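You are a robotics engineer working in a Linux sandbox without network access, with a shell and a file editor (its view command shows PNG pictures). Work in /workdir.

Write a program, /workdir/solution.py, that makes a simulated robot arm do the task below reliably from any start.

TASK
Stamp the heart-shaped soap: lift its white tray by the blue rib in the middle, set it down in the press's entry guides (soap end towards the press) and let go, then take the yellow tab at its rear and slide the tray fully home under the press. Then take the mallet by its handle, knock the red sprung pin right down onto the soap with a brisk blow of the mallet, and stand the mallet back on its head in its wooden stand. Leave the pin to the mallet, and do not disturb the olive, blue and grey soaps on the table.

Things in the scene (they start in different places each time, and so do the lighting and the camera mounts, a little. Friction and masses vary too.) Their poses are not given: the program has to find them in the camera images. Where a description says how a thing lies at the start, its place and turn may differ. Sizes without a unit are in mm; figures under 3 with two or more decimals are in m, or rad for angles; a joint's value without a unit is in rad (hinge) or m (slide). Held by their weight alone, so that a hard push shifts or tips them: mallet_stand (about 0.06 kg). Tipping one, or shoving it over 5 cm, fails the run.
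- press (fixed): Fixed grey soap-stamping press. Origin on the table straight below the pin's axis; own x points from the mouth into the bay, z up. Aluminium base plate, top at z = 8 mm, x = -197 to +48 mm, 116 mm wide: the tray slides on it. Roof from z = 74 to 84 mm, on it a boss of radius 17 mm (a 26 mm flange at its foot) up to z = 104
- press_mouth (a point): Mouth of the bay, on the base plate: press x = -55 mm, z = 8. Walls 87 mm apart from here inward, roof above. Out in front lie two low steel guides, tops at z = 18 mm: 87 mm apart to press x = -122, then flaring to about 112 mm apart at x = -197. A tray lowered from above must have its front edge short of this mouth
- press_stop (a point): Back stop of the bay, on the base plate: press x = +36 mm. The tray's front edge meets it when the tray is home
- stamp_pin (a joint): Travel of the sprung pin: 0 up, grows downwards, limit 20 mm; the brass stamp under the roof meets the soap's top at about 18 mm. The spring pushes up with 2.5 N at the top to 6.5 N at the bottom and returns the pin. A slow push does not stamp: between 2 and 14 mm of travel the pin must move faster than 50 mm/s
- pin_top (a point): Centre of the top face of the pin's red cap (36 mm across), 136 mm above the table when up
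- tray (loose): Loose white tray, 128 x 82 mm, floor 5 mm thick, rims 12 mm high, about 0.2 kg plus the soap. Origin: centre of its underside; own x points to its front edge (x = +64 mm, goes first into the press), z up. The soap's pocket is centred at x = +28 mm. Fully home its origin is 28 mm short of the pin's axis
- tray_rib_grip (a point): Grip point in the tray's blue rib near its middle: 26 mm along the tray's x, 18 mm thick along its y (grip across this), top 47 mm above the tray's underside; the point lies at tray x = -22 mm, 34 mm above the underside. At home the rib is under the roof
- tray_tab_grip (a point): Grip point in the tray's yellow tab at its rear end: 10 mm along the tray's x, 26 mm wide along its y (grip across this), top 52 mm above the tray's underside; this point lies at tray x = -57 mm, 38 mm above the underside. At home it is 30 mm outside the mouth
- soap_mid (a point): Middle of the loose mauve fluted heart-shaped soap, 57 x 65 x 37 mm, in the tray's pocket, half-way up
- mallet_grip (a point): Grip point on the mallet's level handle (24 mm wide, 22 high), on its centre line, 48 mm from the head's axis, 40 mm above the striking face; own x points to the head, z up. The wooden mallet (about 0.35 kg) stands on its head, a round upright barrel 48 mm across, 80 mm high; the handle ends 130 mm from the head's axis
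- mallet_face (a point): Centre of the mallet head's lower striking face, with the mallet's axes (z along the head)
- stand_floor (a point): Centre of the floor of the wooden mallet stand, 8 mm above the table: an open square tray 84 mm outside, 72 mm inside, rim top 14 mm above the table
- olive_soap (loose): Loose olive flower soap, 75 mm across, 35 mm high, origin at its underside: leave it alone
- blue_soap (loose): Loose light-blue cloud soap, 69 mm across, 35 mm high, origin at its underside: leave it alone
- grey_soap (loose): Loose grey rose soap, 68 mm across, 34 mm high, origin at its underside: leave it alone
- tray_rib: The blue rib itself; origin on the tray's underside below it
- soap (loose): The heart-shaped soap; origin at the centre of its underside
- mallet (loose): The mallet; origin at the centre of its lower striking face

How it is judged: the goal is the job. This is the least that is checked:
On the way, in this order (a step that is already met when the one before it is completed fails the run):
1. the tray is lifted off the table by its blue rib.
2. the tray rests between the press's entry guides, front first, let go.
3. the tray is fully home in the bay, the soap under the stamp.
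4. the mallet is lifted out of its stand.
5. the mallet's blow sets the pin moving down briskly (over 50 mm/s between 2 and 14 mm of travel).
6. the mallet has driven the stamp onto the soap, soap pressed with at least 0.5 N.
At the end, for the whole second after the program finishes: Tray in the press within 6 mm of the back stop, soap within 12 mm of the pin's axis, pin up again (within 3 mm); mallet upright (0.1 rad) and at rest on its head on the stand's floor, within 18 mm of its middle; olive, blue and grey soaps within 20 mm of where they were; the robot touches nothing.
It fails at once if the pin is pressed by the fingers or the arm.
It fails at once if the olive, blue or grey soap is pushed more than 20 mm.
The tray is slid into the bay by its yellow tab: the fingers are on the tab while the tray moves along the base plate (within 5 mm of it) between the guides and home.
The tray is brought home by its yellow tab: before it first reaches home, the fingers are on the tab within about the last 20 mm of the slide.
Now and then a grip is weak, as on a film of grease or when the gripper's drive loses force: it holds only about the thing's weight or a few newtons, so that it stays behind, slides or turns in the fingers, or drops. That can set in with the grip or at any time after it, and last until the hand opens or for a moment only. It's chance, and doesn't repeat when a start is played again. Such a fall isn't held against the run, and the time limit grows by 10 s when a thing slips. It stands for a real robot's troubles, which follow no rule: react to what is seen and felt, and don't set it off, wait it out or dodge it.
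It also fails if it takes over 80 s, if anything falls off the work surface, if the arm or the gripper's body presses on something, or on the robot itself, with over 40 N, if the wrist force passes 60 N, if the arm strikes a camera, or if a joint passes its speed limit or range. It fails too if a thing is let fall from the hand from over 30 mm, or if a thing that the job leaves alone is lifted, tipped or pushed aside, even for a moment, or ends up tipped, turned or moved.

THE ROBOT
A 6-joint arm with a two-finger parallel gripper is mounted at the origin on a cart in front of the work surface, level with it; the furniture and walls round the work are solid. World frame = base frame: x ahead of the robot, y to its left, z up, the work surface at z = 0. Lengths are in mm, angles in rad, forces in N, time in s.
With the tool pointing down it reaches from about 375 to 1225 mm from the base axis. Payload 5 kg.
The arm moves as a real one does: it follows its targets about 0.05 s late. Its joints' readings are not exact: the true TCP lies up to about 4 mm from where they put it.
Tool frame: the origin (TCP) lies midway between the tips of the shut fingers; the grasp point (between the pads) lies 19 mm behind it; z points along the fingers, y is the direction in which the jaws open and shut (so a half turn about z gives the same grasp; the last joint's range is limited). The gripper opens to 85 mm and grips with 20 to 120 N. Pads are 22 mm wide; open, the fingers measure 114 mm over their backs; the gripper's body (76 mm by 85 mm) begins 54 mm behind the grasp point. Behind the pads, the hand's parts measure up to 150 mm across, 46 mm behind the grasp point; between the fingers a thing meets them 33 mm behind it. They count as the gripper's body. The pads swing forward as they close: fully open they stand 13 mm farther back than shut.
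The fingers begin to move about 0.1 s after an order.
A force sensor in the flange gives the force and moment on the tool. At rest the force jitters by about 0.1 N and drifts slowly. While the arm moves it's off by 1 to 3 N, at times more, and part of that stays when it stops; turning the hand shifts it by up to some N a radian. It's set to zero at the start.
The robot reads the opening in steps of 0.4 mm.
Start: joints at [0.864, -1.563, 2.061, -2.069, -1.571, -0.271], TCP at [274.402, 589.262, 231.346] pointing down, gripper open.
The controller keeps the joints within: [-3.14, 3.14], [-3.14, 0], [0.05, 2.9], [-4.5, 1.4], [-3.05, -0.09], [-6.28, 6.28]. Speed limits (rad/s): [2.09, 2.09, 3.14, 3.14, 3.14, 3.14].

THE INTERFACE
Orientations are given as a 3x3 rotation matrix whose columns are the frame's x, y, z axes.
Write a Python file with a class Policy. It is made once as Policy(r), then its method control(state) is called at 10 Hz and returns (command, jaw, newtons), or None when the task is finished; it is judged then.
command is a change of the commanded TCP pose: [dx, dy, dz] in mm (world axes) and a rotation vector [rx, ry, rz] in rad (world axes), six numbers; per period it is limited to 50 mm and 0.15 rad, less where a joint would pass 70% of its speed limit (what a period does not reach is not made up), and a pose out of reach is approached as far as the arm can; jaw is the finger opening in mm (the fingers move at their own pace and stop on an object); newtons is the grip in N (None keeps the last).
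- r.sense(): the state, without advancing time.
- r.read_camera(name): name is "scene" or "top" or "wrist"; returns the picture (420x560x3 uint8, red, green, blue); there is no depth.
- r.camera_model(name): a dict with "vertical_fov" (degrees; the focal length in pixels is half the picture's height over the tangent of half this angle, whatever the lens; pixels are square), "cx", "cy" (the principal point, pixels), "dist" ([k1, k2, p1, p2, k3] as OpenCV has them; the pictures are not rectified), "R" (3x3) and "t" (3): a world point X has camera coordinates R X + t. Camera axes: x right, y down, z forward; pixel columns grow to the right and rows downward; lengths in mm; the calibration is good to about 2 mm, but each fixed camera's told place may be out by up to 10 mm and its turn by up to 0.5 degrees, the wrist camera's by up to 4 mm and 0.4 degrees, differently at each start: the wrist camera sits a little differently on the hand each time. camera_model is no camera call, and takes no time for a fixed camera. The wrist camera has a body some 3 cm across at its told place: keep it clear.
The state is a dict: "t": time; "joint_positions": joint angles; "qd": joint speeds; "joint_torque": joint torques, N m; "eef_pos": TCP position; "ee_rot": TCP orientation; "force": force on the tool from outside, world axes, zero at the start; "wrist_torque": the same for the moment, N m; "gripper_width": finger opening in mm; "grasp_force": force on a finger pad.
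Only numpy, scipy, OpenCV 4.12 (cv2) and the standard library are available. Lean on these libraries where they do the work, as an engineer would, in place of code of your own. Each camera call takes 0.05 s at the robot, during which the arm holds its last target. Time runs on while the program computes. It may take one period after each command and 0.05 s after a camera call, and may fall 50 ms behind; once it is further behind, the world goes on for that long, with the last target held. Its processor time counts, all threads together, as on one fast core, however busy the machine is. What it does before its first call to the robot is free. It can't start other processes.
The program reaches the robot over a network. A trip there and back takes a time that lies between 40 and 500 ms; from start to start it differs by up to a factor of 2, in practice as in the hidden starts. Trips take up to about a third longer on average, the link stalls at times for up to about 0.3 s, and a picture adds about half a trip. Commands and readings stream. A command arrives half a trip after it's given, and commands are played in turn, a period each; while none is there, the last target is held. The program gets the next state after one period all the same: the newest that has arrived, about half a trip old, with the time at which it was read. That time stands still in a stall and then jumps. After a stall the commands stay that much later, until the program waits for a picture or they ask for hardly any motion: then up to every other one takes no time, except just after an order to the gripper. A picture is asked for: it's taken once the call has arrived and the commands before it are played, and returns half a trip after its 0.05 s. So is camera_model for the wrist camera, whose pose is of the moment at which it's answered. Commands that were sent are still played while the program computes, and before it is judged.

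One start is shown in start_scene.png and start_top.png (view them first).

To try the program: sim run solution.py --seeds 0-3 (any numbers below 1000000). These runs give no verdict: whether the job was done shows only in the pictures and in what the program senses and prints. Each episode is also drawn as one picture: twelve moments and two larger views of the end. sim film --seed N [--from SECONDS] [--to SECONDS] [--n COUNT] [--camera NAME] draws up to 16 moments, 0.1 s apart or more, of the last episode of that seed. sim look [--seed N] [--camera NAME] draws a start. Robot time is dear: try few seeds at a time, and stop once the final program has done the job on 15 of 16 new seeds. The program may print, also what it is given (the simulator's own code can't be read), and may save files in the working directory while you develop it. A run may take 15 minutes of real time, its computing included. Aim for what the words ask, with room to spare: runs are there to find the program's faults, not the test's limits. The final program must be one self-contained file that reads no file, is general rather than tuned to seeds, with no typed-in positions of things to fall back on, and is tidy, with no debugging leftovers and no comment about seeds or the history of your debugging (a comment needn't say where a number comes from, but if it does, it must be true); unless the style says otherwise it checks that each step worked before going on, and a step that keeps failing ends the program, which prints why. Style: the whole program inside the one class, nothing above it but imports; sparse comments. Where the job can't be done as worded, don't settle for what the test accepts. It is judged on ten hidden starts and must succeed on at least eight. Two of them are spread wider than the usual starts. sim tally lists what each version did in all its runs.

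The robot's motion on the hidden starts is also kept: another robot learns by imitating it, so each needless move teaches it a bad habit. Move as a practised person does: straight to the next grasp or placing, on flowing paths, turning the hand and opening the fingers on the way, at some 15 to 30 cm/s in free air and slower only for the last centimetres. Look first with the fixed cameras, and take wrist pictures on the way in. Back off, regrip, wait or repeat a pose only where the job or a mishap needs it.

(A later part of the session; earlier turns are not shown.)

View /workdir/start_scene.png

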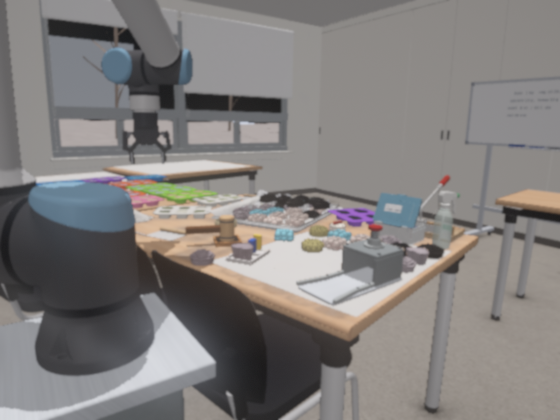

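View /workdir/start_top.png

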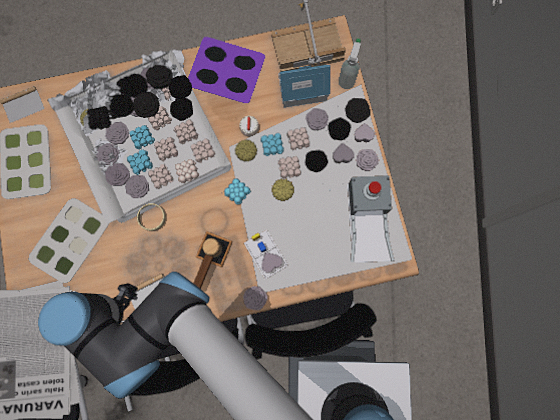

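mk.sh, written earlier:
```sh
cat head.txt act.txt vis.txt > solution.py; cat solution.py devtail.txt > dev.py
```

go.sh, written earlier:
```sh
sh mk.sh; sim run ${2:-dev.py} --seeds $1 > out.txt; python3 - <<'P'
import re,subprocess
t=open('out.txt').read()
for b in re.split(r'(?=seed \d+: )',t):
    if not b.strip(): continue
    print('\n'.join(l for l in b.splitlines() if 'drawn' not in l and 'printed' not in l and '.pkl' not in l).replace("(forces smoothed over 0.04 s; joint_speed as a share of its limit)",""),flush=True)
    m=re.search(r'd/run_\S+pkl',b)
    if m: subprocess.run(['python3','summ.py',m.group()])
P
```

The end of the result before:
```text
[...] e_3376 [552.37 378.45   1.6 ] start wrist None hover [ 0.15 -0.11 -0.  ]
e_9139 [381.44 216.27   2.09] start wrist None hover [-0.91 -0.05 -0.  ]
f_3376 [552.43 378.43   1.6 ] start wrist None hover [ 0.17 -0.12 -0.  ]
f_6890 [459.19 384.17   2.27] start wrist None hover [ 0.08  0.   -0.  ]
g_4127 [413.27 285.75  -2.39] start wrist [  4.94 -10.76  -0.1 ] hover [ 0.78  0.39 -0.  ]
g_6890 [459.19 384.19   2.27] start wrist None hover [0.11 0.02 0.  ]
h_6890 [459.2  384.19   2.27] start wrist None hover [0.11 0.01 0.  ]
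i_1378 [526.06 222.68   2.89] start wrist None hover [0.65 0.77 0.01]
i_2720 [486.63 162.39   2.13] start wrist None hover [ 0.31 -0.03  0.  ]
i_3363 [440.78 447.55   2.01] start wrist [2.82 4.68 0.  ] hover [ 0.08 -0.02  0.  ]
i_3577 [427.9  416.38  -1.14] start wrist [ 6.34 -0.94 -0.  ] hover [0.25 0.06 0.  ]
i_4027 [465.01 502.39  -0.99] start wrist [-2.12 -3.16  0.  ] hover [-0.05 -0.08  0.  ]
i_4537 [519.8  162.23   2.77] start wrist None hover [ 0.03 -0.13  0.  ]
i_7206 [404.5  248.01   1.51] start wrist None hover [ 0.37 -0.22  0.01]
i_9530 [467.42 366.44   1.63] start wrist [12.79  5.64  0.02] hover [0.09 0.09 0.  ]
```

```bash
cd /workdir && sh mk.sh && wc solution.py && cat -n solution.py | head -420
```

```bash
cd /workdir && cat -n solution.py | tail -n +421; cat go.sh mk.sh devtail.txt; sim tally
```

```text
  860  5432 44489 solution.py
     1	import itertools
     2	from types import SimpleNamespace
     3	
     4	import cv2
     5	import numpy as np
     6	from scipy.ndimage import maximum_filter1d
     7	from scipy.optimize import differential_evolution, least_squares
     8	from scipy.spatial.transform import Rotation
     9	
    10	
    11	class Policy:
    12	    """Stamps the soap. Poses are 4x4 matrices in mm; the hand's frame sits at the grasp point,
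    13	    with z up the arm and x towards the wrist camera. Steps are generators of commands."""
    14	
    15	    FAST, SLOW, TURN = 270.0, 60.0, 1.35
    16	    OPEN = 46.0
    17	
    18	    def __init__(self, r):
    19	        self.build_models()
    20	        self.rib = self.at(-22, 0, 35)
    21	        self.tab = self.at(-57, 0, 40, pitch=-0.1)  # leaning back keeps the camera clear of the pin
    22	        self.handle = self.at(-48, 0, 40)
    23	        self.r = r
    24	        self.state = r.sense()
    25	        self.target = self.vec(self.hand())
    26	        self.parked = self.hand()
    27	        self.jaw, self.newtons = 85.0, 30.0
    28	        self.tray = self.press = self.mallet = self.stand = self.eye = self.lens = None
    29	        self.vacant = self.topple = None
    30	        self.bias = np.zeros(3)  # what the top camera's estimates are off by
    31	        self.table = None  # the table's height as the joint readings have it
    32	        self.soap_checks = 0
    33	        self.stamped = False
    34	        self.steps = self.job()
    35	
    36	    def control(self, state):
    37	        self.state = state
    38	        try:
    39	            return next(self.steps, None)
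    40	        except RuntimeError as reason:
    41	            print("Stopped:", reason)
    42	            return None
    43	
    44	    # ---------- the job ----------
    45	
    46	    def job(self):
    47	        top = self.look("top")
    48	        self.tray, self.press, self.mallet = self.spot_tray(top), self.spot_press(top), self.spot_mallet(top, 0.9)
    49	        self.calibrate()
    50	        if self.press is None:
    51	            self.press = self.seen_from("top", self.spot_press)
    52	        if self.press is None:
    53	            raise RuntimeError("the press is nowhere to be seen")
    54	        yield from self.persist(self.load_tray, 6, "the tray would not go into the guides")
    55	        if self.mallet is None:  # the arm hid it at first
    56	            self.mallet = self.seen_from("top", self.spot_mallet)
    57	        else:
    58	            self.mallet[:3, 3] += self.bias
    59	        yield from self.persist(self.slide_tray, 4, "the tray would not slide home")
    60	        yield from self.persist(self.use_mallet, 6, "the soap was not stamped and the mallet put back")
    61	
    62	    @staticmethod
    63	    def persist(step, tries, complaint):
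    64	        for _ in range(tries):
    65	            if (yield from step()):
    66	                return
    67	        raise RuntimeError(complaint)
    68	
    69	    def load_tray(self):
    70	        at, inv = self.at, np.linalg.inv
    71	        self.jaw = self.OPEN
    72	        guess, self.tray = self.tray, None
    73	        if guess is None:
    74	            guess = yield from self.find(self.spot_tray, "tray")
    75	        yield from self.move(*self.route(self.above(guess @ self.rib, 90) @ at(-8)))
    76	        view = yield from self.glance()
    77	        tray, share = self.locate(view, self.tray_model, guess, self.rib)
    78	        if share < 0.5 or self.tilt(tray) > 0.8:
    79	            return False
    80	        if self.table is None:
    81	            self.table = float(np.clip(tray[2, 3], -6, 6))
    82	            self.bias = np.r_[(tray - guess)[:2, 3].clip(-20, 20), self.table]
    83	            self.press[:3, 3] += self.bias
    84	            self.vacant = tray
    85	        if self.soap_checks and (yield from self.reseat_soap(view, tray)):
    86	            self.tray = tray
    87	            return False
    88	        if not (yield from self.take(tray @ self.rib, 18, 40)):
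    89	            self.tray = tray
    90	            return False
    91	
    92	        self.soap_checks = 2  # should the tray fall from here on, the soap may jump out of its pocket
    93	        # A stop just left of the guides lets the camera see their screws past the tray.
    94	        beside = self.press @ at(-143, 26, 64) @ self.rib
    95	        if not (yield from self.move(*self.route(beside, 145, 130), stop=lambda: self.lost(18))):
    96	            self.tray = self.left_behind(tray, self.rib)
    97	            return False
    98	        for _ in range(3):
    99	            view = yield from self.glance()
   100	            if self.lost(18):
   101	                return False
   102	            held, slipped = self.in_hand(view, self.tray_model, self.rib)
   103	            self.hide(view, self.hand() @ inv(held), self.box((-64, 64), (-41, 41), (0, 12)), self.tray_model[0][0])
   104	            if self.locate_press(view) is None:
   105	                yield from self.move((self.press @ at(-143, 50, 100) @ held, 150))
   106	                continue
   107	            seat = self.press @ at(-133, 0, 9.3 if held is self.rib else 13) @ held
   108	            if (yield from self.set_down((self.above(seat, 36), 130), (self.above(seat, 8), 110), (seat, 40))):
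   109	                break
   110	            yield from self.move((self.press @ at(-143, 26, 64) @ held, 120))
   111	        else:
   112	            raise RuntimeError("the tray could not be lined up with the guides")
   113	
   114	        yield from self.release()
   115	        tray = self.press @ at(-133, 0, 8)
   116	        clear = [(self.mat(self.target) @ at(z=40), 150), (self.above(tray @ self.tab, 40), 150)] if slipped else []
   117	        yield from self.move(*clear, (tray @ self.tab, 150))
   118	        return (yield from self.tray_in_guides(tray))
   119	
   120	    def reseat_soap(self, view, tray):
   121	        """Put the soap back in its pocket; False if it is there already."""
   122	        at, inv = self.at, np.linalg.inv
   123	        pocket = tray @ at(28, 0, 5)
   124	        span = np.arange(-5, 5.1)
   125	        near = {0: span, 1: span, 3: span * 0.04}
   126	        if self.tilt(tray) > 0.15 or self.search(view, [(self.soap_model[0][0], "dark")], pocket, near, 3.0)[1] > 0.4:
   127	            return False
   128	        span = np.arange(-100, 101, 5)
   129	        guesses = [self.search(view, self.soap_model, pocket @ at(yaw=yaw), {0: span, 1: span}, 5.0)
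   130	                   for yaw in np.linspace(0, 2 * np.pi, 20, endpoint=False)]
   131	        soap, _ = max(guesses, key=lambda guess: guess[1])
   132	        soap, score = self.search(view, self.soap_model, soap, near, 3.0)
   133	        if score < 0.25:
   134	            raise RuntimeError("the soap has left the tray and cannot be seen")
   135	        x, y = (inv(pocket) @ soap)[:2, 3]
   136	        if np.hypot(x, y) < 8:
   137	            return False
   138	        self.soap_checks -= 1
   139	        grasp = soap @ at(7, 0, 34)
   140	        fingers = np.array([(inv(tray) @ grasp @ at(0, side * 48))[:2, 3] for side in (-1, 1)])
   141	        if np.any((abs(fingers[:, 0] + 35) < 45) & (abs(fingers[:, 1]) < 30)):  # the rib or tab is in the way
   142	            grasp = pocket @ at(x, y, 34)
   143	        if grasp[:3, 0] @ tray[:3, 0] < 0:
   144	            grasp = grasp @ at(yaw=np.pi)
   145	        down = pocket @ at(*(inv(grasp) @ soap)[:2, 3] * [-1, 0], 38)
   146	        if self.hits_press(grasp, 85) or self.hits_press(down, 85):
   147	            return False
   148	        self.jaw = 85.0
   149	        yield from self.move(*self.route(grasp @ at(z=65)))
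   150	        if (yield from self.take(grasp, 61, 25, 8)):
   151	            yield from self.move((grasp @ at(z=50), 150), (down @ at(z=46), 150), (down @ at(z=15), 120))
   152	            yield from self.set_down((down, 40))
   153	            yield from self.release()
   154	        yield from self.move((self.above(self.mat(self.target), 60), 200))
   155	        return True
   156	
   157	    def tray_in_guides(self, guess):
   158	        view = yield from self.glance()
   159	        self.locate_press(view, 3)
   160	        self.hide(view, self.press, self.press_body)
   161	        tray, share = self.locate(view, self.tray_model, guess, self.rib)
   162	        self.tray = tray if share > 0.45 else guess
   163	        x, y, z, yaw = self.vec(np.linalg.inv(self.press) @ self.tray)[:4]
   164	        level = abs(z - 8) < 5 and self.tilt(self.tray) < 0.07
   165	        return share > 0.45 and level and x > -175 and abs(y) < 6 and abs(yaw) < 0.12
   166	
   167	    def slide_tray(self):
   168	        at = self.at
   169	        start = (np.linalg.inv(self.press) @ self.tray)[0, 3]
   170	        grasp = self.press @ at(start, 0, 8) @ self.tab
   171	        if np.linalg.norm(grasp[:3, 3] - self.target[:3]) > 3:
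   172	            yield from self.move((grasp, 120))
   173	        gap = np.inf
   174	        if (yield from self.grip(26, 25)):
   175	            ahead = self.press[:3, 0]
   176	            near = self.above(self.mat(self.target), 0.6)
   177	            near[:3, 3] += ahead * max(-32 - start, 0)
   178	            rest = self.state["force"]
   179	            yield from self.move((near, 130), ramp=5,
   180	                                 stop=lambda: self.lost(26) or (rest - self.state["force"]) @ ahead > 15)
   181	            gap = yield from self.gap_to_stop()
   182	            if gap < 9 and not self.lost(26):
   183	                gap = 0 if (yield from self.feel_stop(gap)) else (yield from self.gap_to_stop())
   184	        yield from self.release()
   185	        if gap < 1.5:
   186	            return True
   187	        if np.isfinite(gap):
   188	            self.tray = self.press @ at(-28 - gap, 0, 8)
   189	            return False
   190	        here = (np.linalg.inv(self.press) @ self.mat(self.target) @ np.linalg.inv(self.tab))[0, 3]
   191	        behind = (start + here) / 2 - 10
   192	        if here - start > 5:
   193	            yield from self.move((self.press @ at(behind, 0, 8) @ self.tab, 120))
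   194	        view = yield from self.glance()
   195	        self.hide(view, self.press, self.press_body)
   196	        guesses = [self.search(view, self.tray_model[1:3], self.press @ at(x, 0, 8),
   197	                               {0: np.arange(-10, 11, 1.5), 1: [-2, 0, 2]}, 2.0) for x in np.arange(start, -20, 15)]
   198	        self.tray = max(guesses, key=lambda guess: guess[1])[0]
   199	        return False
   200	
   201	    def gap_to_stop(self):
   202	        view = yield from self.glance()
   203	        press = self.locate_press(view, 2)
   204	        press = self.press if press is None else press
   205	        self.hide(view, press, self.press_body)
   206	        tab = self.tray_model[2:3]
   207	        tray = self.hand() @ np.linalg.inv(self.tab)
   208	        tray[2, 3] = press[2, 3] + 8.5
   209	        tray, _ = self.search(view, tab, tray, {0: np.arange(-16, 6, 0.7), 1: [-1, 0, 1]}, 1.5)
   210	        tray, share = self.fit(view, tab, tray, [2, 1, 0, 0, 0, 0], (3, 2))
   211	        return -27.7 - (np.linalg.inv(press) @ tray)[0, 3] if share > 0.45 else np.inf
   212	
   213	    def feel_stop(self, gap):
   214	        """The arm is stiff, so the target never leads the hand by much near the stop."""
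   215	        ahead = np.r_[self.press[:3, 0], 0, 0, 0]
   216	        rest, end = self.state["force"], self.target @ ahead + gap + 1.1
   217	        if gap > 1:
   218	            yield from self.move((self.mat(self.target + ahead * (gap - 0.8)), 25), ramp=2)
   219	        for _ in range(20):
   220	            lead = (self.target - self.vec(self.hand())) @ ahead
   221	            if (rest - self.state["force"]) @ ahead[:3] > 6:
   222	                yield self.command(self.target - ahead * max(lead, 0))
   223	                return True
   224	            if self.target @ ahead - lead > end - 0.3:
   225	                break
   226	            yield self.command(self.target + ahead * 0.2 * (lead < 0.65 and self.target @ ahead < end))
   227	        return False
   228	
   229	    def use_mallet(self):
   230	        """One round: look at the mallet, then finish, or take it, stamp if need be and stand it back."""
   231	        self.jaw = self.OPEN
   232	        guess, self.mallet = self.mallet, None
   233	        if guess is None:
   234	            guess = yield from self.find(self.spot_mallet, "mallet")
   235	        over = self.at(*(guess @ self.handle)[:3, 3], self.vec(guess)[3]) @ self.at(-10, 0, 100)
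   236	        yield from self.move(*self.route(over))
   237	        view = yield from self.glance()
   238	        mallet, share = self.locate(view, self.mallet_shape(guess), guess, self.handle)
   239	        if share < 0.55:
   240	            return False
   241	        self.locate_stand(view, mallet)
   242	        if self.tilt(mallet) > 0.9:
   243	            yield from self.right_mallet(mallet)
   244	            return False
   245	        if self.tilt(mallet) < 0.06 and np.hypot(*(mallet - self.stand)[:2, 3]) < 14:
   246	            if self.stamped:
   247	                return True
   248	            mallet[2, 3] = self.stand[2, 3]
   249	        if not (yield from self.take(mallet @ self.handle, 24, 70)):
   250	            self.mallet = mallet
   251	            return False
   252	
   253	        held = self.handle
   254	        pin = self.stand.copy()
   255	        pin[:3, 3] = self.press[:3, 3] + [0, 0, 136]
   256	        if not self.stamped and (yield from self.carry_mallet(self.above(pin, 35) @ held, mallet @ held)):
   257	            held = yield from self.strike(pin)
   258	        if self.lost(24) or not (yield from self.carry_mallet(self.above(self.stand, 50) @ held)):
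   259	            self.mallet = self.left_behind(mallet, self.handle)
   260	            return False
   261	        for _ in range(3):
   262	            view = yield from self.glance()
   263	            if self.lost(24):
   264	                return False
   265	            held, _ = self.in_hand(view, self.mallet_model, self.handle)
   266	            down = self.above(self.stand, 1 if held is self.handle else 4) @ held
   267	            if (yield from self.set_down((self.above(down, 30), 140), (self.above(down, 8), 120), (down, 40))):
   268	                break
   269	            yield from self.move((self.above(down, 50), 120))
   270	        yield from self.release()
   271	        self.mallet = self.stand.copy()
   272	        return False
   273	
   274	    def carry_mallet(self, goal, source=None):
   275	        """False if the mallet is lost, or if the grip gives way while it is still over source."""
   276	        way = (goal[:3, 3] - self.target[:3]) * [1, 1, 0]
   277	        self.topple = self.stand[:3, 0] + way / max(np.linalg.norm(way), 50)
   278	
   279	        def failing():
   280	            lifting = source is not None and np.hypot(*(self.target[:2] - source[:2, 3])) < 25
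   281	            return self.lost(24) or (lifting and self.weak())
   282	
   283	        return (yield from self.move(*self.route(goal, 205 + self.table, 0), stop=failing))
   284	
   285	    def right_mallet(self, mallet):
   286	        """Take a fallen mallet by the top of its head, with the hand aslant, and stand it up."""
   287	        at = self.at
   288	        side = np.sign(mallet[2, 1])
   289	        grasp = at(0, 3 * side, 72, side * np.pi / 2, 0.87)
   290	        if self.hits_press(mallet @ grasp, 70):
   291	            yield from self.shift_mallet(mallet, side, grasp)
   292	            return
   293	        headings = [self.stand @ at(yaw=yaw) for yaw in (0, 0.5, -0.5, 1, -1, 1.5, -1.5)]
   294	        upright = min(headings, key=lambda T: self.hits_press(T @ grasp, 70))
   295	        self.jaw = 70.0
   296	        yield from self.move(*self.route(self.above(mallet @ grasp @ at(z=45), 40)))
   297	        if not (yield from self.take(mallet @ grasp, 48, 60)):
   298	            self.mallet = mallet
   299	            return
   300	        down = self.above(upright, 5) @ grasp
   301	        if (yield from self.move(*self.route(self.above(down, 25), 190), stop=lambda: self.lost(48))):
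   302	            yield from self.set_down((down, 30))
   303	            yield from self.release()
   304	            yield from self.move((down @ at(z=50), 150))
   305	            self.mallet = upright
   306	
   307	    def shift_mallet(self, mallet, side, slanted):
   308	        """Carry a mallet that fell beside the press by its handle to where the tray was."""
   309	        at = self.at
   310	        lying = at(z=24.3, pitch=-0.08, roll=side * np.pi / 2) @ at(z=-40)
   311	        grasps = [at(x, up * side, 40, roll=-side * np.pi / 2) @ at(pitch=lean)
   312	                  for x in (-55, -75, -95, -115) for lean in (0, 0.4, -0.4) for up in (8, 15)]
   313	        handle = next((grasp for grasp in grasps if not self.hits_press(mallet @ grasp, 38)), None)
   314	        places = [self.vacant @ at(yaw=yaw) @ at(50) @ lying for yaw in (0, np.pi)]
   315	        place = min(places, key=lambda T: (self.hits_press(T @ slanted, 70), -T[0, 0]))
   316	        if handle is None:
   317	            raise RuntimeError("the mallet has fallen where the hand cannot get at it")
   318	        self.jaw = 38.0
   319	        yield from self.move((mallet @ handle @ at(z=75), 150))
   320	        if (yield from self.take(mallet @ handle, 22, 100)):
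   321	            down = self.above(place, 4) @ handle
   322	            if (yield from self.move(*self.route(self.above(down, 20), 150, 110), stop=lambda: self.lost(22))):
   323	                yield from self.set_down((down, 40))
   324	                yield from self.release()
   325	                self.mallet = place
   326	
   327	    def hits_press(self, hand, jaw):
   328	        half = jaw / 2 + 14
   329	        parts = [((-11, 11), (-half, half), (-17, 40)), ((-20, 20), (-half - 22, half + 22), (46, 70)),
   330	                 ((-38, 38), (-43, 43), (54, 200)), ((68, 100), (-25, 10), (105, 140))]
   331	        cloud = [p + (1,) for part in parts for p in itertools.product(*[np.linspace(*a, 7) for a in part])]
   332	        points = (np.linalg.inv(self.press) @ hand @ np.transpose(cloud))[:3].T
   333	        solids = [((-58, -59, 0), (51, 59, 87)), ((-21, -21, 0), (21, 21, 140)), ((-93, -16, 0), (0, 16, 63)),
   334	                  ((-200, -60, 0), (0, 60, 9)), ((-200, 42, 0), (0, 66, 19)), ((-200, -66, 0), (0, -42, 19))]
   335	        return any(((points > low) & (points < high)).all(1).any() for low, high in solids)
   336	
   337	    def strike(self, pin):
   338	        """Blows, each deeper than the last, until the soap is felt. Returns how the mallet is held."""
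   339	        for depth in (20.3, 22.3, 24.3):
   340	            held, slipped = self.in_hand((yield from self.glance()), self.mallet_model, self.handle)
   341	            if slipped or self.weak():
   342	                break
   343	            touching = self.vec(pin @ held)
   344	            rest, felt, start = self.state["force"][2], [], self.target
   345	            touching[3] = self.nearest(touching[3], start[3])
   346	            # The pin's whole travel falls within one command, so a stalled link cannot slow it.
   347	            for share in (0.18, 0.52):
   348	                yield self.command(start + share * (touching - start))
   349	            for z in (1, -depth, -depth, -depth, 4 - depth, -4, 12, 24, 32, 35, 35, 35, 35, 35):
   350	                self.stamped = max(felt, default=0) > 10  # the spring alone gives 6.5 N at most
   351	                if self.stamped and z > 24:
   352	                    return held
   353	                yield self.command(touching + [0, 0, z, 0, 0, 0])
   354	                felt.append(self.state["force"][2] - rest)
   355	        return held
   356	
   357	    # ---------- motion ----------
   358	
   359	    def hand(self):
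   360	        T = np.eye(4)
   361	        T[:3, :3] = self.state["ee_rot"] @ np.diag([1.0, -1.0, -1.0])
   362	        T[:3, 3] = self.state["eef_pos"]
   363	        return T @ self.at(z=19)
   364	
   365	    def command(self, pose):
   366	        old, new = (self.mat(p) @ self.at(z=-19) for p in (self.target, pose))
   367	        self.target = np.r_[pose[:3], self.nearest(pose[3], self.target[3]), pose[4:]]
   368	        turn = Rotation.from_matrix(new[:3, :3] @ old[:3, :3].T).as_rotvec()
   369	        return np.r_[new[:3, 3] - old[:3, 3], turn], self.jaw, self.newtons
   370	
   371	    @staticmethod
   372	    def nearest(yaw, to):
   373	        return to + (yaw - to + np.pi) % (2 * np.pi) - np.pi
   374	
   375	    def move(self, *legs, stop=None, ramp=4, jaw=None):
   376	        """Follow (pose, speed) legs with rounded corners; False if stop() cut it short."""
   377	        times, poses = [0.0], [self.target]
   378	        for T, speed in legs:
   379	            pose = self.vec(T)
   380	            pose[3] = self.nearest(pose[3], poses[-1][3])
   381	            if abs(pose[3] - poses[-1][3]) > 1:  # long turns keep the last joint near mid-range
   382	                pose[3] = self.nearest(pose[3], 0.55)
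   383	            step = pose - poses[-1]
   384	            turn = self.TURN * (1 - 0.4 * min(max(abs(pose[4]), abs(poses[-1][4])), 1))
   385	            times.append(times[-1] + max(np.linalg.norm(step[:3]) / speed, np.linalg.norm(step[3:]) / turn, 1e-3))
   386	            poses.append(pose)
   387	        if times[-1] < 0.005:
   388	            return True
   389	        ticks = np.linspace(0, times[-1], max(int(np.ceil(times[-1] * 10 - 0.1)), 1) + 1)
   390	        window = np.hanning(ramp + 2)[1:-1]
   391	        steps = [np.convolve(np.diff(np.interp(ticks, times, axis)), window / window.sum())
   392	                 for axis in np.transpose(poses)]
   393	        path = self.target + np.cumsum(np.transpose(steps), 0)
   394	        for i, pose in enumerate(path):
   395	            if stop and stop():
   396	                return False
   397	            if jaw is not None and i >= len(path) - 2:
   398	                self.jaw = jaw
   399	            yield self.command(pose)
   400	        return True
   401	
   402	    def route(self, goal, height=135, berth=75):
   403	        """Legs that cross the table at a safe height, higher if they pass within berth of the pin."""
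   404	        here, there = self.target[:3], goal[:3, 3]
   405	        if np.hypot(*(there - here)[:2]) < 25 and abs(self.nearest(self.vec(goal)[3] - self.target[3], 0)) < 0.5:
   406	            return [(goal, 220)]
   407	        if np.hypot(*(np.linspace(here, there, 30) - self.press[:3, 3])[:, :2].T).min() < berth:
   408	            height += 50
   409	        legs = []
   410	        if here[2] < height - 15:
   411	            legs.append((self.above(self.mat(self.target), height - here[2]), 230))
   412	        if there[2] < height - 15:
   413	            return legs + [(self.above(goal, height - there[2]), self.FAST), (goal, 210)]
   414	        return legs + [(goal, self.FAST)]
   415	
   416	    def take(self, grasp, width, newtons, play=3):
   417	        self.newtons = newtons
   418	        yield from self.move((grasp @ self.at(z=45), 200), (grasp @ self.at(z=10), 160), (grasp, self.SLOW), jaw=0.0)
   419	        if (yield from self.grip(width, newtons, play)):
   420	            return True
```

```text
   421	        yield from self.release()
   422	        return False
   423	
   424	    def grip(self, width, newtons, play=3):
   425	        self.jaw, self.newtons = 0.0, newtons
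   426	        for _ in range(12):
   427	            yield self.command(self.target)
   428	            if abs(self.state["gripper_width"] - width) < play and self.state["grasp_force"] > 0.6 * newtons:
   429	                return True
   430	        return False
   431	
   432	    def lost(self, width):
   433	        return self.state["gripper_width"] < width - 4
   434	
   435	    def weak(self):
   436	        return self.state["grasp_force"] < 0.25 * self.newtons
   437	
   438	    def left_behind(self, T, grasp):
   439	        """Where to look first for a lost thing: where it was, if the hand has only risen from there."""
   440	        return T if np.hypot(*(T @ grasp - self.hand())[:2, 3]) < 25 else None
   441	
   442	    def set_down(self, *legs):
   443	        """Lower what is held; False if it met something well short of its place."""
   444	        rest = self.state["force"][2]
   445	        arrived = yield from self.move(*legs, ramp=3, stop=lambda: self.state["force"][2] - rest > 15)
   446	        return arrived or self.hand()[2, 3] - legs[-1][0][2, 3] < 4
   447	
   448	    def release(self):
   449	        firm = self.state["gripper_width"]
   450	        self.jaw = float(np.clip(firm + 15, self.OPEN, 85))
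   451	        for _ in range(8):
   452	            yield self.command(self.target)
   453	            if self.state["gripper_width"] > firm + 1:
   454	                break
   455	
   456	    # ---------- finding things ----------
   457	
   458	    def look(self, name):
   459	        picture = self.r.read_camera(name)
   460	        self.state = self.r.sense()
   461	        actual = self.vec(self.hand())
   462	        actual[3] = self.nearest(actual[3], self.target[3])
   463	        if np.abs(self.state["qd"]).max() < 0.05 and np.any(np.abs(actual - self.target) > [4] * 3 + [0.03] * 3):
   464	            self.target = actual  # the controller cut some commands short
   465	        if name != "wrist":
   466	            model = self.r.camera_model(name)
   467	            return self.make_view(picture, model, self.camera_pose(model))
   468	        view = self.make_view(picture, self.lens, self.hand() @ self.eye)
   469	        half = self.state["gripper_width"] / 2
   470	        tip = -20 + 13 * (half / 42.5) ** 2
   471	        for side in (-1, 1):
   472	            self.hide(view, self.hand(), self.box((-12, 12), (side * (half + 2), side * (half + 14)), (tip, tip + 45)),
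   473	                      self.box((-20, 16), (side * (half + 2), side * 75), (tip + 44, 70)))
   474	        return view
   475	
   476	    def glance(self):
   477	        """A wrist picture, once the arm has caught up with its target."""
   478	        yield self.command(self.target)
   479	        return self.look("wrist")
   480	
   481	    @staticmethod
   482	    def camera_pose(model):
   483	        T = np.eye(4)
   484	        T[:3, :3], T[:3, 3] = model["R"], model["t"]
   485	        return np.linalg.inv(T)
   486	
   487	    def calibrate(self):
   488	        """Correct the wrist camera's told place from the grey side strips of the open finger pads."""
   489	        self.lens = self.r.camera_model("wrist")
   490	        self.eye = np.linalg.inv(self.hand()) @ self.camera_pose(self.lens)
   491	        view = self.look("wrist")
   492	        view.hidden[:] = 0
   493	        half = self.state["gripper_width"] / 2
   494	        strips = [(self.box((10.2, 10.2), (s * (half + 1.8), s * (half + 6.7)), (-1.7, 32.3)), "any") for s in (-1, 1)]
   495	        T, _ = self.search(view, strips, self.hand(), dict.fromkeys(range(3), np.arange(-6, 6.1, 1)), 1.0)
   496	        T, share = self.fit(view, strips, T, [4, 4, 4, 0.002, 0.002, 0.002], (3, 2))
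   497	        if share > 0.5:
   498	            self.eye = np.linalg.inv(T) @ view.pose
   499	
   500	    def seen_from(self, name, spot):
   501	        T = spot(self.look(name))
   502	        if T is not None:
   503	            T[:3, 3] += self.bias if name == "top" else [0, 0, self.bias[2]]
   504	        return T
   505	
   506	    def find(self, spot, what):
   507	        """Look with the top and wrist cameras, then again with the arm out of the way."""
   508	        for aside in (None, self.press @ self.at(-170, -60, 260), self.parked):
   509	            if aside is not None:
   510	                yield from self.move(*self.route(aside, 200))
   511	            for name in ("top", "wrist"):
   512	                T = self.seen_from(name, spot)
   513	                if T is not None:
   514	                    return T
   515	        raise RuntimeError(f"the {what} is nowhere to be seen")
   516	
   517	    def locate(self, view, model, guess, pivot):
   518	        """Pose and fit of a thing near a guess: as level as the guess if that fits, otherwise tilted."""
   519	        span = np.linspace(-18, 18, 15)
   520	        flat = self.at(*(guess @ pivot)[:3, 3], self.vec(guess)[3])
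   521	        pivot = np.linalg.inv(guess) @ flat
   522	        T, _ = self.search(view, model, guess, {0: span, 1: span, 3: np.linspace(-0.12, 0.12, 7)}, 2.0, pivot)
   523	        level, share = self.fit(view, model, T, [5, 5, 2, 0.05, 0, 0], pivot=pivot)
   524	        if share > 0.62:
   525	            return level, share
   526	        fits = [(level, share + 0.06)]
   527	        for start in (level, self.above(guess, 15)):
   528	            T, blur = start, 3.0
   529	            for bounds in ([30, 30, 30, 0.3, 0.5, 0.5], [8, 8, 10, 0.08, 0.15, 0.15]):
   530	                T, blur = self.explore(view, model, T, bounds, blur, pivot), 1.5
   531	            fits.append(self.fit(view, model, T, [4, 4, 4, 0.05, 0.05, 0.05], pivot=pivot))
   532	        return max(fits, key=lambda fit: fit[1])
   533	
   534	    def locate_press(self, view, reach=14):
   535	        span = np.linspace(-reach, reach, reach + 1)
   536	        turns = np.linspace(-0.004, 0.004, 7) * reach
   537	        T, _ = self.search(view, self.press_model, self.press, {0: span, 1: span, 3: turns}, 2.0, self.at(-100))
   538	        T, _ = self.fit(view, self.press_model, T, [3, 3, 0, 0.02, 0, 0], (5, 3))
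   539	        T, share = self.fit(view, self.press_marks, T, [2, 2, 1, 0.01, 0, 0], (4, 2))
   540	        if share < 0.5:
   541	            return None
   542	        self.press = self.above(T, self.table - T[2, 3])
   543	        return T
   544	
   545	    def locate_stand(self, view, mallet):
   546	        """Keeps the pose in which the mallet is to be stood: mid-stand, with its first heading."""
   547	        if self.stand is None:
   548	            self.stand = self.at(*mallet[:2, 3], self.table + 8, self.vec(mallet)[3])
   549	        self.hide(view, mallet, *[cloud for cloud, _ in self.mallet_model])
   550	        span = np.linspace(-15, 15, 11)
   551	        guesses = [self.search(view, self.stand_model, self.stand @ self.at(z=-8, yaw=yaw),
   552	                               {0: span, 1: span, 3: [-0.13, -0.065, 0, 0.065, 0.13]}, 2.5)
   553	                   for yaw in np.linspace(0, np.pi / 2, 5, endpoint=False)]
   554	        T, share = self.fit(view, self.stand_model, max(guesses, key=lambda g: g[1])[0], [4, 4, 0, 0.05, 0, 0])
   555	        if share > 0.5:
   556	            self.stand[:2, 3] = T[:2, 3]
   557	
   558	    def in_hand(self, view, model, grasp):
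   559	        """The hand's pose in the frame of the thing it holds, and whether that has slipped far from grasp."""
   560	        inv, hand = np.linalg.inv, self.hand()
   561	        sigma = [2, 1, 2, 0.01, 0.03, 0.005]
   562	        unmoved = hand @ inv(grasp)
   563	        T, _ = self.search(view, model, unmoved, {0: np.arange(-2.5, 2.6, 0.5), 2: [-1, 0, 1]}, 1.5)
   564	        T, share = self.fit(view, model, T, sigma, pivot=grasp)
   565	        if share < 0.68:
   566	            slides = {0: np.arange(-12, 50, 1.5), 2: np.arange(-21, 11, 1.5)}
   567	            guesses = [self.search(view, model, hand @ self.at(pitch=pitch) @ inv(grasp), slides, 2.5)
   568	                       for pitch in np.arange(-0.4, 1.3, 0.08)]
   569	            guesses.sort(key=lambda guess: -guess[1])
   570	            fits = [self.fit(view, model, guess, sigma, (7, 4, 2), grasp) for guess, _ in guesses[:4]]
   571	            T, share = max(fits + [(T, share + 0.08)], key=lambda fit: fit[1])
   572	        if share < 0.35:
   573	            return grasp, True
   574	        x, _, z, _, pitch, _ = self.vec(inv(hand) @ T @ grasp)
   575	        if abs(pitch) < 0.05 and np.hypot(x, z) < 4:  # within what a picture can tell
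   576	            return grasp, False
   577	        return grasp @ inv(self.at(x, 0, z, pitch=pitch)), abs(pitch) > 0.15 or np.hypot(x, z) > 6
   578	
   579	    # ---------- geometry ----------
   580	
   581	    @staticmethod
   582	    def mat(p):
   583	        """4x4 matrix (or matrices) of poses [x, y, z, yaw, pitch, roll]."""
   584	        p = np.asarray(p, float)
   585	        T = np.zeros(p.shape[:-1] + (4, 4))
   586	        T[..., :3, :3] = Rotation.from_euler("ZYX", p[..., 3:]).as_matrix()
   587	        T[..., :3, 3] = p[..., :3]
   588	        T[..., 3, 3] = 1
   589	        return T
   590	
   591	    def at(self, x=0, y=0, z=0, yaw=0, pitch=0, roll=0):
   592	        return self.mat([x, y, z, yaw, pitch, roll])
   593	
   594	    @staticmethod
   595	    def vec(T):
   596	        return np.r_[T[:3, 3], Rotation.from_matrix(T[:3, :3]).as_euler("ZYX")]
   597	
   598	    def above(self, T, height):
   599	        return self.at(z=height) @ T
   600	
   601	    @staticmethod
   602	    def tilt(T):
   603	        return np.arccos(np.clip(T[2, 2], -1, 1))
   604	
   605	    @staticmethod
   606	    def box(xs, ys, zs, r=0.0):
   607	        """Points whose hull is a box with edges rounded by r."""
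   608	        dirs = np.array([d for d in itertools.product((-1, 0, 1), repeat=3) if any(d)], float)
   609	        dirs /= np.linalg.norm(dirs, axis=1, keepdims=True)
   610	        corners = np.array(list(itertools.product(*[(min(a) + r, max(a) - r) for a in (xs, ys, zs)])))
   611	        return (corners[:, None] + r * dirs).reshape(-1, 3) if r else corners
   612	
   613	    @staticmethod
   614	    def disc(x, y, z, r):
   615	        a = np.linspace(0, 2 * np.pi, 24, endpoint=False)
   616	        return np.c_[x + r * np.cos(a), y + r * np.sin(a), np.full(24, z)]
   617	
   618	    def build_models(self):
   619	        """A model lists convex parts, nearest first, each with the cue that shows its outline."""
   620	        box, disc = self.box, self.disc
   621	        heart = [(0, 0), (12, 18), (27, 30), (41, 32), (52, 25), (56, 13)]
   622	        soap = np.array([(x, s * y, z) for x, y in heart for s in (-1, 1) for z in (5, 42)], float)
   623	        self.soap_model = [(soap[soap[:, 2] > 5] * [0.96, 0.96, 1] - [27, 0, 5], "mauve")]
   624	        self.tray_model = [
   625	            (soap, None),
   626	            (box((-35, -9), (-9, 9), (5, 47), 2), "blue"),
   627	            (box((-62, -52), (-13, 13), (5, 52), 2), "yellow"),
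   628	            (box((-64, 60), (37, 41), (4, 12), 1), "any"),
   629	            (box((-64, 60), (-41, -37), (4, 12), 1), "any"),
   630	            (box((59.6, 64), (-39.4, 39.4), (4, 11), 1), "any"),
   631	            (box((-8.6, -5), (-37, 37), (5, 10.5), 1), "any"),
   632	            (box((-64, 63), (-39, 39), (0, 5), 1), "any")]
   633	        cap = (np.vstack([disc(0, 0, 136, 17.5), disc(0, 0, 129, 18)]), "red")
   634	        roof_screws = [(disc(x, y, 86, 4.1), "dark") for x in (-43, 37) for y in (-49.5, 49.5)]
   635	        guide_screws = [(disc(x, y, 19, 3), "dark") for x in (-70, -110) for y in (-48.5, 48.5)]
   636	        self.press_body = box((-55, 48), (-55.5, 55.5), (8, 84), 3)
   637	        flares = [(np.array([(x, s * (y + w), z) for x, y in ((-122, 43.5), (-197, 55.5))
   638	                             for w in (0, 10) for z in (9, 17)], float), "any") for s in (-1, 1)]
   639	        self.press_model = [cap] + roof_screws + [(self.press_body, "any")] + guide_screws + flares
   640	        self.press_marks = [(cap[0], None)] + roof_screws + [(self.press_body, None)] + guide_screws
   641	        head = np.vstack([disc(0, 0, z, r) for z, r in ((0, 21), (3, 23.8), (12, 24.3), (68, 24.3), (77, 23.8), (80, 21))])
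   642	        self.mallet_model = [(head[head[:, 2] > 70], "any"), (head, "any"),
   643	                             (box((-130, -20), (-12, 12), (29, 51), 3), "red")]
   644	        self.fallen_model = self.mallet_model[1:]
   645	        self.stand_model = [(box((-36, 36), (-36, 36), (12, 12)), "dark"),
   646	                            (box((-42, 42), (-42, 42), (1, 14), 1), "any")]
   647	
   648	    def mallet_shape(self, T):
   649	        return self.fallen_model if self.tilt(T) > 0.9 else self.mallet_model
   650	
   651	    # ---------- vision ----------
   652	
   653	    def make_view(self, picture, model, world_from_camera):
   654	        f = picture.shape[0] / 2 / np.tan(np.radians(model["vertical_fov"]) / 2)
   655	        K = np.array([[f, 0, model["cx"]], [0, f, model["cy"]], [0, 0, 1]])
   656	        haze = np.percentile(cv2.blur(picture, (3, 3))[::3, ::3], 1, axis=(0, 1))
   657	        rgb = cv2.undistort(picture, K, np.asarray(model["dist"], float))
   658	        rgb = np.maximum(rgb - haze.astype(np.float32), 0)
   659	        red, green, blue = cv2.split(rgb)
   660	        total = red + green + blue + 30
   661	        cues = {"blue": 3 * (blue - red) / total, "yellow": 3 * (green - blue) / total,
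   662	                "red": 4 * (red - green) / total, "mauve": (6 * (red + blue - 2 * green) / total).clip(-0.5, 0.8),
   663	                "dark": -np.log(total), "any": np.log(rgb + 10)}
   664	        return SimpleNamespace(K=K, pose=world_from_camera, cues=cues, rgb=rgb, slopes={},
   665	                               hidden=np.zeros(picture.shape[:2], np.uint8))
   666	
   667	    @staticmethod
   668	    def project(view, T, points):
   669	        M = view.K @ (np.linalg.inv(view.pose) @ T)[..., :3, :]
   670	        q = points @ np.swapaxes(M[..., :3], -1, -2) + M[..., None, :, 3]
   671	        return q[..., :2] / np.maximum(q[..., 2:], 5)
   672	
   673	    @staticmethod
   674	    def unproject(view, pixel, z):
   675	        ray = view.pose[:3, :3] @ np.linalg.solve(view.K, [pixel[0], pixel[1], 1])
   676	        return view.pose[:3, 3] + ray * (z - view.pose[2, 3]) / ray[2]
   677	
   678	    def hide(self, view, T, *clouds):
   679	        for cloud in clouds:
   680	            hull = cv2.convexHull(np.rint(self.project(view, T, cloud)).astype(np.int32))
   681	            cv2.fillConvexPoly(view.hidden, hull, 1)
   682	            cv2.polylines(view.hidden, [hull], True, 1, 3)
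   683	
   684	    def outline(self, view, model, T, spacing):
< truncated lines 265-278 >
...w - 4) & (v > 3) & (v < h - 4)
   699	                seen[seen] = covered[v[seen], u[seen]] == 0
   700	                points.append(a[seen])
   701	                ahead.append(b[seen])
   702	                cues += [cue] * seen.sum()
   703	            corners = np.rint(uv[ring]).astype(np.int32)
   704	            cv2.fillConvexPoly(covered, corners, 1)
   705	            cv2.polylines(covered, [corners], True, 1, 2)
   706	        return np.vstack(points), np.vstack(ahead), np.array(cues)
   707	
   708	    def normals(self, view, T, points, ahead):
   709	        uv = self.project(view, T, points)
   710	        along = self.project(view, T, ahead) - uv
   711	        along /= np.linalg.norm(along, axis=-1, keepdims=True) + 1e-9
   712	        return uv, np.stack([-along[..., 1], along[..., 0]], -1)
   713	
   714	    @staticmethod
   715	    def edge_strength(view, cues, uv, inward, blur):
   716	        """Step of each sample's cue towards the inside of its part; samples run along the last axis."""
   717	        out = np.zeros(uv.shape[:-1], np.float32)
   718	        for cue in set(cues):
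   719	            if (cue, blur) not in view.slopes:
   720	                smooth = cv2.GaussianBlur(view.cues[cue], (0, 0), blur)
   721	                view.slopes[cue, blur] = [cv2.Sobel(smooth, -1, dx, 1 - dx, scale=(blur + 0.4) / 3.2) for dx in (1, 0)]
   722	            pick = cues == cue
   723	            where = np.ascontiguousarray(uv[:, pick], np.float32)
   724	            gx, gy = (cv2.remap(g, where, None, cv2.INTER_LINEAR).reshape(*where.shape[:2], -1)
   725	                      for g in view.slopes[cue, blur])
   726	            nx, ny = (inward[:, pick, k, None].astype(np.float32) for k in (0, 1))
   727	            across, along = gx * nx + gy * ny, gx * ny - gy * nx
   728	            across = np.abs(across).max(-1) if cue == "any" else across[..., 0]
   729	            out[:, pick] = across - 0.5 * np.abs(along).max(-1)
   730	        return np.maximum(out, 0)
   731	
   732	    def scorer(self, view, model, T, blur, pivot):
   733	        """A function that rates offsets from T, taken about pivot, by the edges under the outlines."""
   734	        pivot = np.eye(4) if pivot is None else pivot
   735	        points, ahead, cues = self.outline(view, model, T, 7)
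   736	
   737	        def rate(offsets):
   738	            poses = T @ pivot @ self.mat(offsets) @ np.linalg.inv(pivot)
   739	            strength = self.edge_strength(view, cues, *self.normals(view, poses, points, ahead), blur)
   740	            return poses, (strength / (strength + 0.12)).sum(1) / (len(points) + 10)
   741	
   742	        return rate
   743	
   744	    def search(self, view, model, T, spans, blur, pivot=None):
   745	        """Best pose on a grid about T, and its score; spans maps a pose axis to its offsets."""
   746	        grid = np.stack(np.meshgrid(*[spans.get(k, [0]) for k in range(6)]), -1).reshape(-1, 6)
   747	        poses, scores = self.scorer(view, model, T, blur, pivot)(grid)
   748	        return poses[np.argmax(scores)], scores.max()
   749	
   750	    def explore(self, view, model, T, bounds, blur, pivot):
   751	        """Best pose about T with all six axes free."""
   752	        rate = self.scorer(view, model, T, blur, pivot)
   753	        best = differential_evolution(lambda x: -rate(x.T)[1], [(-b, b) for b in bounds], x0=np.zeros(6), rng=0,
   754	                                      popsize=25, maxiter=40, tol=0, vectorized=True, updating="deferred", polish=False)
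   755	        return rate(best.x[None])[0][0]
   756	
   757	    def fit(self, view, model, T, sigma, reaches=(5, 3, 2), pivot=None):
   758	        """Pull the model's outlines onto the picture's edges. Returns the pose and the share matched."""
   759	        pivot = np.eye(4) if pivot is None else pivot
   760	        before, after = T @ pivot, np.linalg.inv(pivot)
   761	
   762	        def moved(x):
   763	            return before @ self.mat(x * sigma) @ after
   764	
   765	        x = np.zeros(6)
   766	        for reach in reaches:
   767	            pose = moved(x)
   768	            points, ahead, cues = self.outline(view, model, pose, 4)
   769	            if len(points) < 12:
   770	                return T, 0.0
   771	            uv, inward = self.normals(view, pose, points, ahead)
   772	            offsets = np.arange(-reach, reach + 0.1, 0.25)
   773	            probes = uv + offsets[:, None, None] * inward
   774	            strength = self.edge_strength(view, cues, probes, np.broadcast_to(inward, probes.shape), 0.7)
   775	            peaks = strength * (strength >= maximum_filter1d(strength, 5, axis=0))
   776	            peaks[[0, -1]] = 0
   777	            best = np.argmax(np.sqrt(peaks) * np.exp(-(offsets[:, None] / reach) ** 2), 0)
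   778	            found = peaks[best, np.arange(len(best))] > 0.05
   779	            edge = (uv + offsets[best, None] * inward)[found]
   780	
   781	            def misses(x):
   782	                return ((self.project(view, moved(x), points[found]) - edge) * inward[found]).sum(1)
   783	
   784	            def residuals(x):
   785	                d, soft = misses(x), reach / 3
   786	                return np.r_[np.sign(d) * soft * np.sqrt(np.log1p((d / soft) ** 2)), x]
   787	
   788	            x = least_squares(residuals, x, method="lm", max_nfev=60, xtol=1e-3, ftol=1e-3).x
   789	        return moved(x), (np.abs(misses(x)) < 1.2).sum() / len(points)
   790	
   791	    def blobs(self, view, cue, levels, z, smallest, largest):
   792	        """Patches of a cue whose area lies in a range of square millimetres: centre at height z, pixels."""
   793	        cue = cv2.medianBlur(cue, 3)
   794	        found = []
   795	        for level in levels:
   796	            _, labels, stats, centres = cv2.connectedComponentsWithStats((cue > level).astype(np.uint8))
   797	            for i in np.flatnonzero(stats[1:, cv2.CC_STAT_AREA] >= 6) + 1:
   798	                p = self.unproject(view, centres[i], z)
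   799	                area = stats[i, cv2.CC_STAT_AREA] * (np.linalg.norm(p - view.pose[:3, 3]) / view.K[0, 0]) ** 2
   800	                if smallest < area < largest and all(np.linalg.norm(p - q) > 10 for q, _ in found):
   801	                    found.append((p, np.argwhere(labels == i)[:, ::-1].astype(float)))
   802	        return found
   803	
   804	    def spot_tray(self, view):
   805	        blue, yellow, red = (view.cues[c] for c in ("blue", "yellow", "red"))
   806	        ribs = self.blobs(view, np.minimum(blue, -1.5 * yellow), (0.6, 0.45, 0.3), 40, 150, 2500)
   807	        tabs = self.blobs(view, yellow * (red < 0.7 * yellow), (0.55, 0.4, 0.3), 44, 70, 2200)
   808	        fits = []
   809	        for (rib, _), (tab, _) in itertools.product(ribs, tabs):
   810	            if abs(np.hypot(*(rib - tab)[:2]) - 35) < 14:
   811	                T = self.at(rib[0], rib[1], 0, np.arctan2(*(rib - tab)[1::-1])) @ self.at(22)
   812	                T, _ = self.search(view, self.tray_model, T, pivot=self.at(-22), blur=1.0, spans={
   813	                    0: np.arange(-6, 7, 2), 1: np.arange(-4, 5, 2), 3: np.arange(-0.24, 0.25, 0.04)})
   814	                fits.append(self.fit(view, self.tray_model, T, [4, 4, 0, 0.05, 0, 0], (2, 1.5)))
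   815	        return self.best(fits, 0.4)
   816	
   817	    def spot_press(self, view):
   818	        faces = [(cloud * [1, 1, 0] + [0, 0, cloud[:, 2].max() - 1], cue) for cloud, cue in self.press_model]
   819	        fits = []
   820	        for p, _ in self.blobs(view, view.cues["red"], (1.4, 1.1, 0.8), 135, 600, 1800):
   821	            T = self.at(p[0], p[1], 0, np.arctan2(p[1], p[0]))
   822	            T, _ = self.search(view, faces, T, {0: [-3, 0, 3], 1: [-3, 0, 3], 3: np.arange(-1.5, 1.5, 0.025)}, 1.0)
   823	            fits.append(self.fit(view, self.press_model, T, [5, 5, 0, 0.05, 0, 0], (2, 1.5)))
   824	        return self.best(fits, 0.5)
   825	
   826	    def spot_mallet(self, view, least=0.65):
   827	        brown = view.cues["red"] * (view.rgb[..., 0] < 0.75 * np.percentile(view.rgb[::4, ::4, 0], 90))
   828	        width = int(14 * view.K[0, 0] / view.pose[2, 3]) | 1
   829	        disc = cv2.getStructuringElement(cv2.MORPH_ELLIPSE, (width, width))
   830	        brown = cv2.morphologyEx(cv2.medianBlur(brown, 3), cv2.MORPH_OPEN, disc)
   831	        blur, fits = 1.0 if view.pose[2, 3] > 700 else 2.0, []
   832	        for p, pixels in self.blobs(view, brown, (0.75, 0.65, 0.55, 0.47, 0.4, 0.33), 48, 1300, 4500):
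   833	            middle, axes, spread = cv2.PCACompute2(pixels, None)
   834	            if spread[0, 0] < 4 * spread[1, 0]:
   835	                continue
   836	            along = self.unproject(view, middle[0] + axes[0], 48) - p
   837	            for turn, fallen in itertools.product((0, np.pi), (False,) if self.topple is None else (False, True)):
   838	                T = self.at(p[0], p[1], 8, np.arctan2(along[1], along[0]) + turn) @ self.at(77)
   839	                if fallen:
   840	                    # The head's ends look alike: its top is taken to be the end that lies the way it would topple.
   841	                    roll = -np.pi / 2 if T[:3, 1] @ self.topple > 0 else np.pi / 2
   842	                    T = self.at(*self.unproject(view, middle[0], 18)[:2], 18, self.vec(T)[3], -0.08)
   843	                    T = T @ self.at(77, roll=roll) @ self.at(z=-40)
   844	                model, pivot = self.mallet_shape(T), np.linalg.inv(T) @ self.at(*(T @ self.at(-77, 0, 40))[:3, 3], self.vec(T)[3])
   845	                spans = {0: np.arange(-21, 22, 3), 1: np.arange(-6, 7, 2), 3: np.arange(-0.2, 0.21, 0.04)}
   846	                T, _ = self.search(view, model, T, spans, blur, pivot)
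   847	                T, share = self.fit(view, model, T, [5, 5, 4 * (blur - 1), 0.05, 0, 0], (2 * blur, 1.5), pivot)
   848	                head, around = self.disc(0, 0, 40 if fallen else 80, 12), self.disc(0, 0, 0, 32)
   849	                on_dark_floor = self.sample(view, "dark", T, around) - self.sample(view, "dark", T, head)
   850	                wooden = self.sample(view, "yellow", T, head) > 0.12
   851	                fits.append((T, share + (0 if fallen else 0.15 * np.clip(on_dark_floor, 0, 1)) - (0 if wooden else 0.3)))
   852	        return self.best(fits, least)
   853	
   854	    def sample(self, view, cue, T, points):
   855	        where = self.project(view, T, points).astype(np.float32)[None]
   856	        return np.median(cv2.remap(view.cues[cue], where, None, cv2.INTER_LINEAR))
   857	
   858	    def best(self, fits, least):
   859	        T, share = max(fits, key=lambda fit: fit[1], default=(None, 0))
   860	        return T if share > least else None
sh mk.sh; sim run ${2:-dev.py} --seeds $1 > out.txt; python3 - <<'P'
import re,subprocess
t=open('out.txt').read()
for b in re.split(r'(?=seed \d+: )',t):
    if not b.strip(): continue
    print('\n'.join(l for l in b.splitlines() if 'drawn' not in l and 'printed' not in l and '.pkl' not in l).replace("(forces smoothed over 0.04 s; joint_speed as a share of its limit)",""),flush=True)
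    m=re.search(r'd/run_\S+pkl',b)
    if m: subprocess.run(['python3','summ.py',m.group()])
P
cat head.txt act.txt vis.txt > solution.py; cat solution.py devtail.txt > dev.py
cat dev.py fault.txt > faulty.py


import pickle, os, time
Base = Policy
class Policy(Base):
    def __init__(s, r):
        s.L = dict(st=[], views=[], fits=[], ev=[]); s.nv = -1
        super().__init__(r)
    def make_view(s, picture, model, pose):
        v = super().make_view(picture, model, pose); s.nv += 1; v.idx = s.nv
        s.L["views"].append(dict(pic=picture, model=model, pose=pose, state=s.state, hand=s.hand(), hidden=v.hidden, target=s.target)); return v
    def fit(s, view, model, T, *a, **k):
        out = super().fit(view, model, T, *a, **k)
        s.L["fits"].append((view.idx, next((n for n, m in vars(s).items() if m is model), "?"), model, T, out[0].copy(), out[1])); return out
    def control(s, st):
        try: out = super().control(st)
        except Exception:
            import traceback; print(traceback.format_exc()); out = None
        s.L["st"].append((st, s.target.copy(), s.jaw, s.hand()))
        if out is None or s.nv != s.L.get("saved"):
            s.tag = "d/run_%s_%d.pkl" % (open("d/tag").read().strip(), int(s.L["views"][0]["pic"].sum()) % 10**6)
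            if "saved" not in s.L: print(s.tag)
            s.L["saved"] = s.nv; s.L["eye"] = s.eye
            pickle.dump(s.L, open(s.tag, "wb"))
        return out
def _wrap(name):
    f = getattr(Base, name)
    def g(s, *a, **k):
        out = f(s, *a, **k)
        if hasattr(out, "send"):
            def gen():
                r = yield from out
                s.L["ev"].append((s.state["t"], name, r if not isinstance(r, np.ndarray) else getattr(s,'stamped'))); return r
            return gen()
        o = out
        if name == "locate_press": o = out is not None
        if name == "in_hand": o = (bool(out[1]), np.round(s.vec(np.linalg.inv(out[0]) @ a[2]), 2)[[0,2,4]].tolist())
        s.L["ev"].append((s.state["t"], name, o)); return out
    setattr(Policy, name, g)
for _n in "load_tray slide_tray use_mallet strike feel_stop gap_to_stop set_down take in_hand locate_press find carry_mallet right_mallet shift_mallet reseat_soap".split():
    if hasattr(Base, _n): _wrap(_n)
version 1, probe.py: 1 runs, on seeds 0; peak wrist force 4 N, highest fall 0 mm, largest shift of a thing to be left alone 0 mm
version 2, survey.py: 1 runs, on seeds 0; peak wrist force 4 N, highest fall 0 mm, largest shift of a thing to be left alone 0 mm
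version 3, dev.py: 1 runs, on seeds 0; peak wrist force 41 N, highest fall 2 mm, largest shift of a thing to be left alone 0 mm
version 4, dev.py: 3 runs, on seeds 1-3; peak wrist force 34 N, highest fall 2 mm, largest shift of a thing to be left alone 0 mm
version 5, dev.py: 6 runs, on seeds 4-9; peak wrist force 26 N, highest fall 2 mm, largest shift of a thing to be left alone 0 mm
version 6, faulty.py: 2 runs, on seeds 10-11; peak wrist force 116 N, highest fall 118 mm, largest shift of a thing to be left alone 9 mm
version 7, faulty.py: 2 runs, on seeds 12-13; peak wrist force 30 N, highest fall 70 mm, largest shift of a thing to be left alone 0 mm
version 8, faulty.py: 2 runs, on seeds 12,14; peak wrist force 28 N, highest fall 69 mm, largest shift of a thing to be left alone 0 mm
version 9, faulty.py: 2 runs, on seeds 14-15; peak wrist force 24 N, highest fall 71 mm, largest shift of a thing to be left alone 0 mm
version 10, faulty.py: 1 runs, on seeds 14; peak wrist force 29 N, highest fall 58 mm, largest shift of a thing to be left alone 0 mm
version 11, dev.py: 8 runs, on seeds 20-27; peak wrist force 33 N, highest fall 2 mm, largest shift of a thing to be left alone 0 mm
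The program as it stands hasn't run.
```

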